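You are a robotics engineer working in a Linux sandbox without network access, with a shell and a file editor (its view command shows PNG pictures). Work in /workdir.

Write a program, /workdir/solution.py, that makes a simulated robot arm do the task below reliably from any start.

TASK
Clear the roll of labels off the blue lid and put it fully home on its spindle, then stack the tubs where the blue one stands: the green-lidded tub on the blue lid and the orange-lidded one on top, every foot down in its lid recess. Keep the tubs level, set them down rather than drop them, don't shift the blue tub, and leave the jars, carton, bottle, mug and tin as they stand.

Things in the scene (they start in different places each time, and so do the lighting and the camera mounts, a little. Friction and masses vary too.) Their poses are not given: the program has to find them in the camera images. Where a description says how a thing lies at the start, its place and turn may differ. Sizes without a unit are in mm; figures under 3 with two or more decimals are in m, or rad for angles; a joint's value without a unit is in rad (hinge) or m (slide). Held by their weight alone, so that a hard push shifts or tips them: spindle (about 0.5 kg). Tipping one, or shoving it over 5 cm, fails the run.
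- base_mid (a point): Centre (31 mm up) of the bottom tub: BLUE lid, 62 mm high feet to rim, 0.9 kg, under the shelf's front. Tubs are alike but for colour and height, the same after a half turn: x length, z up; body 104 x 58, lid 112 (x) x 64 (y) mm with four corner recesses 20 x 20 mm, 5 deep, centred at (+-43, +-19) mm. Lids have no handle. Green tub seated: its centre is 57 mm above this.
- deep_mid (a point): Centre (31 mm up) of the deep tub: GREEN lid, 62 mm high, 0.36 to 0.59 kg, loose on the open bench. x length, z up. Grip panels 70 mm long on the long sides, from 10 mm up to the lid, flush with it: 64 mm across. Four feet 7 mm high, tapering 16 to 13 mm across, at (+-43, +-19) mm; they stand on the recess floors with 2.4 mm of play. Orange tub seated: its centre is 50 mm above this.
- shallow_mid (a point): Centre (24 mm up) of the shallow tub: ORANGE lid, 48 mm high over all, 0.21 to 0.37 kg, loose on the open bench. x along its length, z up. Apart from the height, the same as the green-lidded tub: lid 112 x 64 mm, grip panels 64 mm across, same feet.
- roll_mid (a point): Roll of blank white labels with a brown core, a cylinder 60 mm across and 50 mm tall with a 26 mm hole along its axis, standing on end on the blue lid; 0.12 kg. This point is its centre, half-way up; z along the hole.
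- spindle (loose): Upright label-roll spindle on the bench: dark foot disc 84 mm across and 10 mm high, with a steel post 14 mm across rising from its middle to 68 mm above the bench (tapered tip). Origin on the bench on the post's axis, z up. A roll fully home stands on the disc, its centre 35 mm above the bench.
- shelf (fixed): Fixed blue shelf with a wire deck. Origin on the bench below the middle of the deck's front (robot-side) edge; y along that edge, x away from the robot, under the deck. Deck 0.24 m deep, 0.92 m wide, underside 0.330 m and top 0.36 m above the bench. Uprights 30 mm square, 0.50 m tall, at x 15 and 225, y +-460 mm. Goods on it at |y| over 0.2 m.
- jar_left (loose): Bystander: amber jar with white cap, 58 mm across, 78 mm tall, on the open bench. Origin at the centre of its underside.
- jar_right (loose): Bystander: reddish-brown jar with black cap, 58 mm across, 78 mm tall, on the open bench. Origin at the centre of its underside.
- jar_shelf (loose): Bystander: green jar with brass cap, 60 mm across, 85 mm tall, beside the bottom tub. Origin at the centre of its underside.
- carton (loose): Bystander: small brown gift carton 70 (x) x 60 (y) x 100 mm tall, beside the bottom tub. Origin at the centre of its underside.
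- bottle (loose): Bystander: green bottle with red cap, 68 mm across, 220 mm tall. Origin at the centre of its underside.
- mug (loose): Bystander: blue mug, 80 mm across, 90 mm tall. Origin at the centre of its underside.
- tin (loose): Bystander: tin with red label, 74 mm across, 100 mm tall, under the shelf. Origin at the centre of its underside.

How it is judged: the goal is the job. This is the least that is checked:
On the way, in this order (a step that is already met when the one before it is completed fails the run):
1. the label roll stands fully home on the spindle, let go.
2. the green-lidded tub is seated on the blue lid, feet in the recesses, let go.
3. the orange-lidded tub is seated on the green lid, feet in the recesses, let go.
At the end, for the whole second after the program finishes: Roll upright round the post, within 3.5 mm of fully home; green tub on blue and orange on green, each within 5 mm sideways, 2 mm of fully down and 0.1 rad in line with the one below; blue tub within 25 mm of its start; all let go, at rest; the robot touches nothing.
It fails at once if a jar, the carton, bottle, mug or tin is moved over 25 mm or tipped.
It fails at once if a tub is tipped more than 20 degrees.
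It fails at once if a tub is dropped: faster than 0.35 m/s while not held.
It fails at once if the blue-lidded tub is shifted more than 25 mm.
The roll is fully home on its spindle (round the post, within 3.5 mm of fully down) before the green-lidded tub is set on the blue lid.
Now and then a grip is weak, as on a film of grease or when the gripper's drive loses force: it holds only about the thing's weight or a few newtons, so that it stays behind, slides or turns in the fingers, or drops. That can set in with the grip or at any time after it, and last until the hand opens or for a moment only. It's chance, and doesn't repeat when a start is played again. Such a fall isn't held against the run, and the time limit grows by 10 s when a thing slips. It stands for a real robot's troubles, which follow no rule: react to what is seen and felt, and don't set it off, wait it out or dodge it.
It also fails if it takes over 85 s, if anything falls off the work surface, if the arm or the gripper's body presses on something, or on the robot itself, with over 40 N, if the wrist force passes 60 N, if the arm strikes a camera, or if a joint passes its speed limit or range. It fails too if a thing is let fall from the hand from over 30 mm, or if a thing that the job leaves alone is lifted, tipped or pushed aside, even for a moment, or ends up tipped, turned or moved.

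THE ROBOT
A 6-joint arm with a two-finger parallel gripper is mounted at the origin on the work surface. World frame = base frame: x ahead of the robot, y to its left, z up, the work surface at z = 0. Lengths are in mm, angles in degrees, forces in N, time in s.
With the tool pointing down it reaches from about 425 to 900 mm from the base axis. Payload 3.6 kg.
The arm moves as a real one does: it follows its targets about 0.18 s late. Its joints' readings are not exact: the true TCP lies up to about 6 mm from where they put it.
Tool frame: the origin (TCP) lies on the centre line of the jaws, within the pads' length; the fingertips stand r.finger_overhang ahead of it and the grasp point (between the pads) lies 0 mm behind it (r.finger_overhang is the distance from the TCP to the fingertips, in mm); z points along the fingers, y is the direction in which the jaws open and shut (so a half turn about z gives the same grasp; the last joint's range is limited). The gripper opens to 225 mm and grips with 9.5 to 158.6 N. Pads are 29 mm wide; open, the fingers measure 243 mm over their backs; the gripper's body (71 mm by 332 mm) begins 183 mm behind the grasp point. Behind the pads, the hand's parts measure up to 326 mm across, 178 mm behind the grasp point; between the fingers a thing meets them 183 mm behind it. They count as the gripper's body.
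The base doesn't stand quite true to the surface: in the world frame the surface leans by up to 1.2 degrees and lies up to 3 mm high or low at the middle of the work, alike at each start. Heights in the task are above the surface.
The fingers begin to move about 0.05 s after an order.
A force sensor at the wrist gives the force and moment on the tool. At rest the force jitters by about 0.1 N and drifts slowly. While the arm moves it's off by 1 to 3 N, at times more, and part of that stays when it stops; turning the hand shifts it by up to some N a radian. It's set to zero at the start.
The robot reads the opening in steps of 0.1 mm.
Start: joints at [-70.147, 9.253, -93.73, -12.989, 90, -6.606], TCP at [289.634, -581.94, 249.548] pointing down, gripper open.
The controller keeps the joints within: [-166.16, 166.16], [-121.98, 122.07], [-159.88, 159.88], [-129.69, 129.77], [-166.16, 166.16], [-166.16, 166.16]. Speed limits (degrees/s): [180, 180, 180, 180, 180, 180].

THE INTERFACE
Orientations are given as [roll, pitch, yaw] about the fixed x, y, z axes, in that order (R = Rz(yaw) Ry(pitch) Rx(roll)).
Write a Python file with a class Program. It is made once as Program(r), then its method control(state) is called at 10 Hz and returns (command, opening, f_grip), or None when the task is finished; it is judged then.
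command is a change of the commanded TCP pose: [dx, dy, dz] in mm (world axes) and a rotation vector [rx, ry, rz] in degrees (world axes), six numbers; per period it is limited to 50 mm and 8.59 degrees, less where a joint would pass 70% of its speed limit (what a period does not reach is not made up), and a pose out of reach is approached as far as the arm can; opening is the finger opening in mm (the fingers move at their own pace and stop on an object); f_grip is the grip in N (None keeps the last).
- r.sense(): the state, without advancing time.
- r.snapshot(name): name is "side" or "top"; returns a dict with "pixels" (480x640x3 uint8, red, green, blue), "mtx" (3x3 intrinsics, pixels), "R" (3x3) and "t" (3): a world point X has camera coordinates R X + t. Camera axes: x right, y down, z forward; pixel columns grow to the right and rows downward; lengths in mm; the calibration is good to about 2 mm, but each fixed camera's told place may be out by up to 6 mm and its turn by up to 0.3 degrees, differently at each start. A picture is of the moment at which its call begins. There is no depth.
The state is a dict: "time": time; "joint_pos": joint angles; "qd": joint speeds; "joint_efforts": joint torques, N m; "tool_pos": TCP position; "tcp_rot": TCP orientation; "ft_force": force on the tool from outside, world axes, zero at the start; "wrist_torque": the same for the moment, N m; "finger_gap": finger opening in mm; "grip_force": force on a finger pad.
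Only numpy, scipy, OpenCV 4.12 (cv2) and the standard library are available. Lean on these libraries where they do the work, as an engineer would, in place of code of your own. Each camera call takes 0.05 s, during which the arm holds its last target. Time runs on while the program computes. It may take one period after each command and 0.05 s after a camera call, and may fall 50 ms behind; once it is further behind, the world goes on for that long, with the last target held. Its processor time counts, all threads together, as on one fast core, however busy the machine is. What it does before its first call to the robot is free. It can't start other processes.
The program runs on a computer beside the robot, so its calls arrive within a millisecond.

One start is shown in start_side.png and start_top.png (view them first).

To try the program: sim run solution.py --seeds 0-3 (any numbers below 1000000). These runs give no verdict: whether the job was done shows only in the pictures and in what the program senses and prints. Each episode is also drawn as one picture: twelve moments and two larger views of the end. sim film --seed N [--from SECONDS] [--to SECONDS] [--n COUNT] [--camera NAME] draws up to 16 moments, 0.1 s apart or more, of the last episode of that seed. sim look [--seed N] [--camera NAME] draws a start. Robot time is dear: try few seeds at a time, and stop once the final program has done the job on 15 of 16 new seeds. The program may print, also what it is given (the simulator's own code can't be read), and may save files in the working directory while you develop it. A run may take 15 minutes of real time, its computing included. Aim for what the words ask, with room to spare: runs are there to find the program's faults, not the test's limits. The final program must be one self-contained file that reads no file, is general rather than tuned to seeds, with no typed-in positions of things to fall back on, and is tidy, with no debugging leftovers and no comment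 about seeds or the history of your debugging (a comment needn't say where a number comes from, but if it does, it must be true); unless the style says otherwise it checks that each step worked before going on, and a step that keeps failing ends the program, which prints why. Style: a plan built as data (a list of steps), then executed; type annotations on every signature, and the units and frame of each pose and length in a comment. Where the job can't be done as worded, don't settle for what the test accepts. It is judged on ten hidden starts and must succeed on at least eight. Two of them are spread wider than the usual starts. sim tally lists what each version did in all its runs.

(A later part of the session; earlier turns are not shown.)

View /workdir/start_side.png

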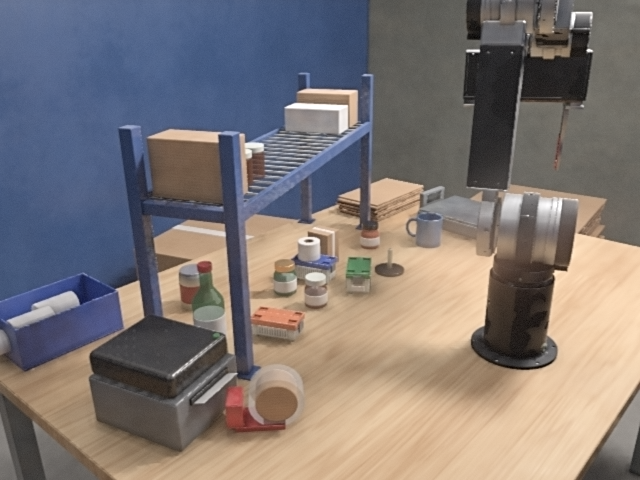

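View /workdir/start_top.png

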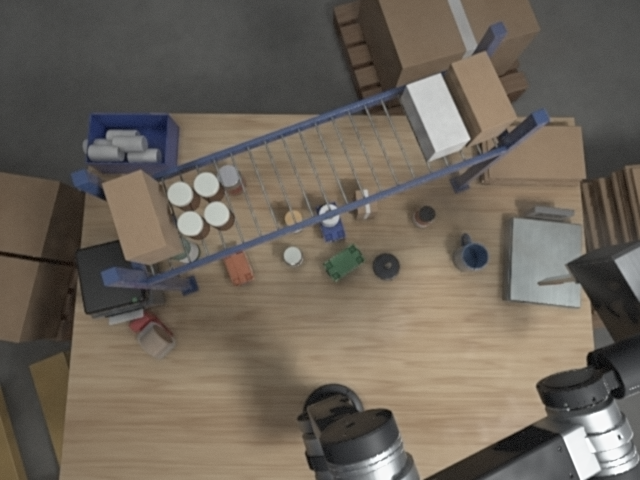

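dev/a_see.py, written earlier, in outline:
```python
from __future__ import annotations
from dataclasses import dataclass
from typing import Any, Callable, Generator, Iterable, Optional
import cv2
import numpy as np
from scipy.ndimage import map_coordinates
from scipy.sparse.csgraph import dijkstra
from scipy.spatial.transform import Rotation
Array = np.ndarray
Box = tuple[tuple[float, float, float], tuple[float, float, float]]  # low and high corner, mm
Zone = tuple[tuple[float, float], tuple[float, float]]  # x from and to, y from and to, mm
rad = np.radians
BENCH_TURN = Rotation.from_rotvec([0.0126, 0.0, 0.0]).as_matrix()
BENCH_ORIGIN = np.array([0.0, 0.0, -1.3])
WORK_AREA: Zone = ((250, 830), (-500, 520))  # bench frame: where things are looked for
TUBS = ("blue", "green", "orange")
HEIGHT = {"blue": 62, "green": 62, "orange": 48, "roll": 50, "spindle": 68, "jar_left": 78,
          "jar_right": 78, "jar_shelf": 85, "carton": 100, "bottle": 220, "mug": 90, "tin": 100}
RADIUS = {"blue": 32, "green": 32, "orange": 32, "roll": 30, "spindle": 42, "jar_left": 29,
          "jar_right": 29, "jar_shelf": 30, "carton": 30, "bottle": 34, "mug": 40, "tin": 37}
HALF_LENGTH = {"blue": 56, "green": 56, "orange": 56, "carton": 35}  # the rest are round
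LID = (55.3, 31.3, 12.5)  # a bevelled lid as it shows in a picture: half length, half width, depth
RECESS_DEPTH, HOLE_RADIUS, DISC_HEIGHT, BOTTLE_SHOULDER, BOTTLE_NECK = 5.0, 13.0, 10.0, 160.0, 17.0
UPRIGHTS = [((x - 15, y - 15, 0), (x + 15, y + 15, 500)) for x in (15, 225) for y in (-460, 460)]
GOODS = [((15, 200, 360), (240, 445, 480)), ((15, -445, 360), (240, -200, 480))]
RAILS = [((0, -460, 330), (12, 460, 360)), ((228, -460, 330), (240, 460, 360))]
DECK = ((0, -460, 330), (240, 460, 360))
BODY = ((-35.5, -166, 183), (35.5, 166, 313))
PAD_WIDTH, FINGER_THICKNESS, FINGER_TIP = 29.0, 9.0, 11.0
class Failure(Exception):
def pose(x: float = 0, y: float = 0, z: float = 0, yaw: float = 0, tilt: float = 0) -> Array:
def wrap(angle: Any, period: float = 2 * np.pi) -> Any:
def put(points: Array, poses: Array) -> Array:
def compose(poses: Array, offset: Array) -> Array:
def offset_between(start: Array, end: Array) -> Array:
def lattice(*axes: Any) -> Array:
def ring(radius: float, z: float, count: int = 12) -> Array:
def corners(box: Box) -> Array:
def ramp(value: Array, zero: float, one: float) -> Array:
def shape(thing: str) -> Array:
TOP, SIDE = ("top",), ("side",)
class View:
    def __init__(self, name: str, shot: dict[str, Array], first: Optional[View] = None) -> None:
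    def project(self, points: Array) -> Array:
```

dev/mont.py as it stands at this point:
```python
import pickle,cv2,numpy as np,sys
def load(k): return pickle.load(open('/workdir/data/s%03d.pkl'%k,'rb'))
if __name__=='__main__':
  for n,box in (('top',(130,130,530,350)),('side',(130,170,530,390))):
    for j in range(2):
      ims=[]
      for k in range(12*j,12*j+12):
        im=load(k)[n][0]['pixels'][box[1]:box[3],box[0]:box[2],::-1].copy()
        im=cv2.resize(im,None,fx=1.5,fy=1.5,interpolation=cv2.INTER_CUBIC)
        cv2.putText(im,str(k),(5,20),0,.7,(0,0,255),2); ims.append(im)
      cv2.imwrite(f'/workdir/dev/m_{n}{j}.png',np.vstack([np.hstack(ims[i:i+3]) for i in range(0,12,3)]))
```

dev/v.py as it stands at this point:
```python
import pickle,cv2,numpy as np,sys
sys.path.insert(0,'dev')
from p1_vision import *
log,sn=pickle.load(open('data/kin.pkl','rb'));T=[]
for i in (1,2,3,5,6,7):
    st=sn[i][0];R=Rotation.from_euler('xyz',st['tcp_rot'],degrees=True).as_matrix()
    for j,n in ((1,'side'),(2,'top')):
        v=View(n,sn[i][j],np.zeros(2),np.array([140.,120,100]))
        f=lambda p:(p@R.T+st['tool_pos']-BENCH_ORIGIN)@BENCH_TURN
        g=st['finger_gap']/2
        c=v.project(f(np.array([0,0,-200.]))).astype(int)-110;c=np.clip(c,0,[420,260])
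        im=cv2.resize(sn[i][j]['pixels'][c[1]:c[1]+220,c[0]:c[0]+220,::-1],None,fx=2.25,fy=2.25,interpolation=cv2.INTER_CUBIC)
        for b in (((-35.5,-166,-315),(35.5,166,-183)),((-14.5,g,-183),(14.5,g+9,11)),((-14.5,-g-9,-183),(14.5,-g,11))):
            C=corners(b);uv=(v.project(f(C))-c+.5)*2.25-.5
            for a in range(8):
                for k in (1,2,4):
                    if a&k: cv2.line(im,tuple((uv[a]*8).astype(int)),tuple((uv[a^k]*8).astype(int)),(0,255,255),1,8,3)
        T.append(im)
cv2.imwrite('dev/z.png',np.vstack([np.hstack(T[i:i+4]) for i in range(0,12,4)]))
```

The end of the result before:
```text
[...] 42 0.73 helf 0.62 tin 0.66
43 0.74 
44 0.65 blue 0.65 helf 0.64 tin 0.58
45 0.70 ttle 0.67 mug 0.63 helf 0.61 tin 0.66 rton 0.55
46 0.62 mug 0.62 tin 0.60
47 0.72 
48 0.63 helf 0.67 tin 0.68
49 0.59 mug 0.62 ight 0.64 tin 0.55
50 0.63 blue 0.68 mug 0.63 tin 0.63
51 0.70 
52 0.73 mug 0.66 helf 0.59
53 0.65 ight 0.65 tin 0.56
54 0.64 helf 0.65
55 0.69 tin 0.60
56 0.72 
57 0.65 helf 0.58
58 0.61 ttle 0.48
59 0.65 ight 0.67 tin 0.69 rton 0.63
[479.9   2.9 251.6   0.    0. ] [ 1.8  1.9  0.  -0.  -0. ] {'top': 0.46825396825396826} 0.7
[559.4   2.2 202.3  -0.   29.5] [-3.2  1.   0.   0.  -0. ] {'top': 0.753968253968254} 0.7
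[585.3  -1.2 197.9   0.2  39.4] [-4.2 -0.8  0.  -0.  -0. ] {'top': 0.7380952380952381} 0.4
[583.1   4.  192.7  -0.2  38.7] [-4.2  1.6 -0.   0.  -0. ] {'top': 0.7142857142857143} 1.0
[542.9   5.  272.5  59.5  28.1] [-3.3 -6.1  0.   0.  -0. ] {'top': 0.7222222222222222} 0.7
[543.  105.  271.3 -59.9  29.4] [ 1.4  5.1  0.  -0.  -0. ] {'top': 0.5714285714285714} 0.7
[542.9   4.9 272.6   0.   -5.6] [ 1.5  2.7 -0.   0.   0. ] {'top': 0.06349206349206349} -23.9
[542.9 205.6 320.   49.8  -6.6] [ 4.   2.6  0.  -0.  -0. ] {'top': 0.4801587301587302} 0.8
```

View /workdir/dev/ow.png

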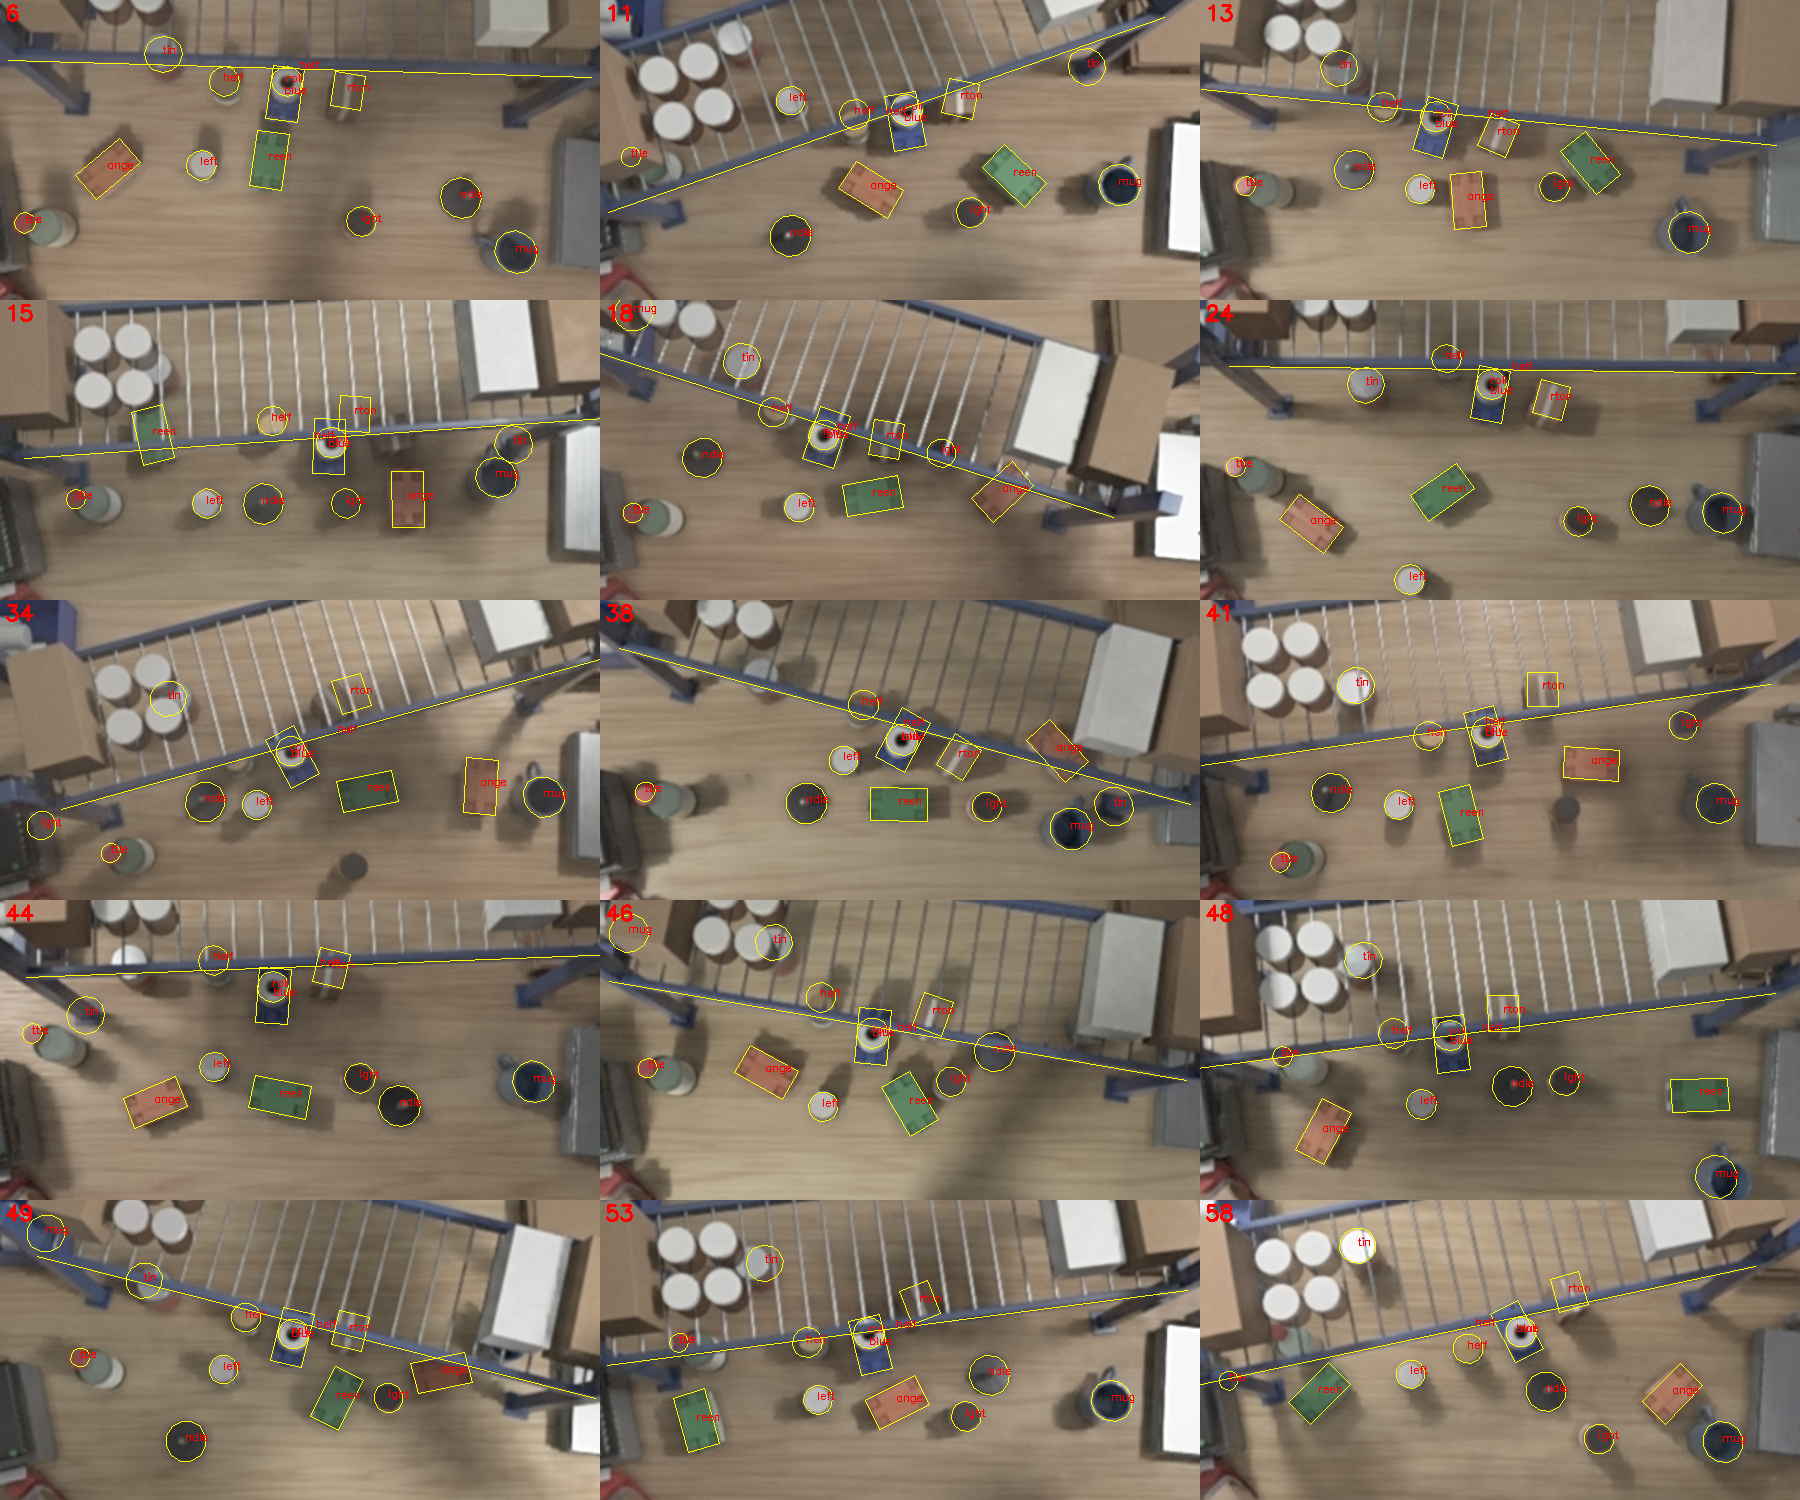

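```bash
cd /workdir; cat > dev/v.py <<'E'
import sys,pickle; sys.path.insert(0,'dev')
import a_see
from a_see import *
from mont import load
np.set_printoptions(precision=1,suppress=True,linewidth=200)
log,sn=pickle.load(open('data/kin.pkl','rb'));first=View('top',load(0)['top'][0])
a_see.BENCH_TURN=np.eye(3);a_see.BENCH_ORIGIN=np.zeros(3)
D=[]
for i in (1,2,3,4,5,6,8):
    s=sn[i];st=s[0];R=Rotation.from_euler('xyz',st['tcp_rot'],degrees=True).as_matrix()
    D.append((View('top',s[2],first),pose(*st['tool_pos'],np.arctan2(R[0,1],-R[1,1]),np.arctan2(-R[2,0],-R[2,2])*-1)))
res=[]
for hx in (33,34,35.5):
 for hy in (164,165,166):
  for z0 in (183,187,191,195):
   for z1 in (307,310,313,316):
    a_see.BODY=((-hx,-hy,z0),(hx,hy,z1))
    F=[fit_outline([v],'hand',h,pose(8,8,0,.005)) for v,h in D]
    d=np.array([f.place[:2]-h[:2] for f,(v,h) in zip(F,D)])
    res.append((np.mean([f.support['top'] for f in F]).round(3),d.std(0).sum().round(2),hx,hy,z0,z1,d.T))
for r in sorted(res,key=lambda r:-r[0])[:5]+sorted(res,key=lambda r:r[1])[:5]: print(*r)
print([h*[1,1,1,57,57] for v,h in D])
E
python3 dev/v.py
```

```text
0.697 4.53 35.5 166 187 316 [[ 2.  -2.  -2.5 -2.4 -2.3  1.2  3.3]
 [-1.3 -1.1 -2.6 -0.2 -4.6  2.8  1.2]]
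0.671 3.42 35.5 166 191 316 [[ 2.1 -1.9 -2.1 -2.1 -1.2  1.9  1.8]
 [-1.3 -1.2 -2.4  0.  -3.3  1.   1.1]]
0.657 4.96 34 166 183 316 [[-0.2 -3.1 -3.5 -3.5 -2.1  1.1  3.7]
 [-1.2 -0.9 -2.6 -0.3 -5.2  3.3  0.3]]
0.651 3.51 34 166 187 316 [[-0.1 -2.4 -3.  -3.  -1.4  1.8  1.8]
 [-1.1 -1.1 -2.6 -0.3 -3.6  1.6 -0.6]]
0.651 6.56 35.5 166 183 313 [[ 2.  -3.2 -4.2 -4.2 -2.4  0.5  5.2]
 [-0.2 -1.4 -2.8 -0.6 -6.7  4.5  1.6]]
0.43 1.74 34 164 191 313 [[-1.1 -0.6 -0.5 -0.5 -1.3  1.2 -0.8]
 [ 1.4  0.8 -0.1 -1.1 -1.2 -1.3 -0.4]]
0.44 1.75 34 164 191 316 [[-1.  -0.8 -0.6 -0.6 -1.2  1.2 -0.9]
 [ 1.   0.8 -0.2 -1.9 -1.3 -1.3 -0.4]]
0.494 1.77 34 165 191 316 [[-0.6 -0.5 -0.5 -0.6 -1.   1.9  0.5]
 [ 0.2 -0.6 -2.7 -0.9 -1.6 -0.8 -1.7]]
0.474 1.79 34 165 191 313 [[-0.6 -0.4 -0.4 -0.5 -1.1  1.9  0.5]
 [ 0.6 -0.6 -2.3 -0.8 -1.5 -0.7 -1.8]]
0.538 1.81 33 166 191 316 [[-1.2  0.5  0.3  0.2  0.1  2.9 -0.1]
 [-1.1 -1.5 -2.4 -0.3 -1.4 -0.9 -2.1]]
[array([479.9,  -0.3, 250.3,   0. ,   0. ]), array([559.4,  -0.4, 201. ,  -0. ,  29.5]), array([585.3,  -3.7, 196.6,   0.2,  39.4]), array([583.1,   1.6, 191.4,  -0.2,  38.7]), array([542.9,   1.6, 271.2,  59.5,  28.7]), array([543. , 101.6, 271.3, -59.9,  28.7]), array([542.9, 201.5, 321.3,  49.8,  -6.1])]
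```

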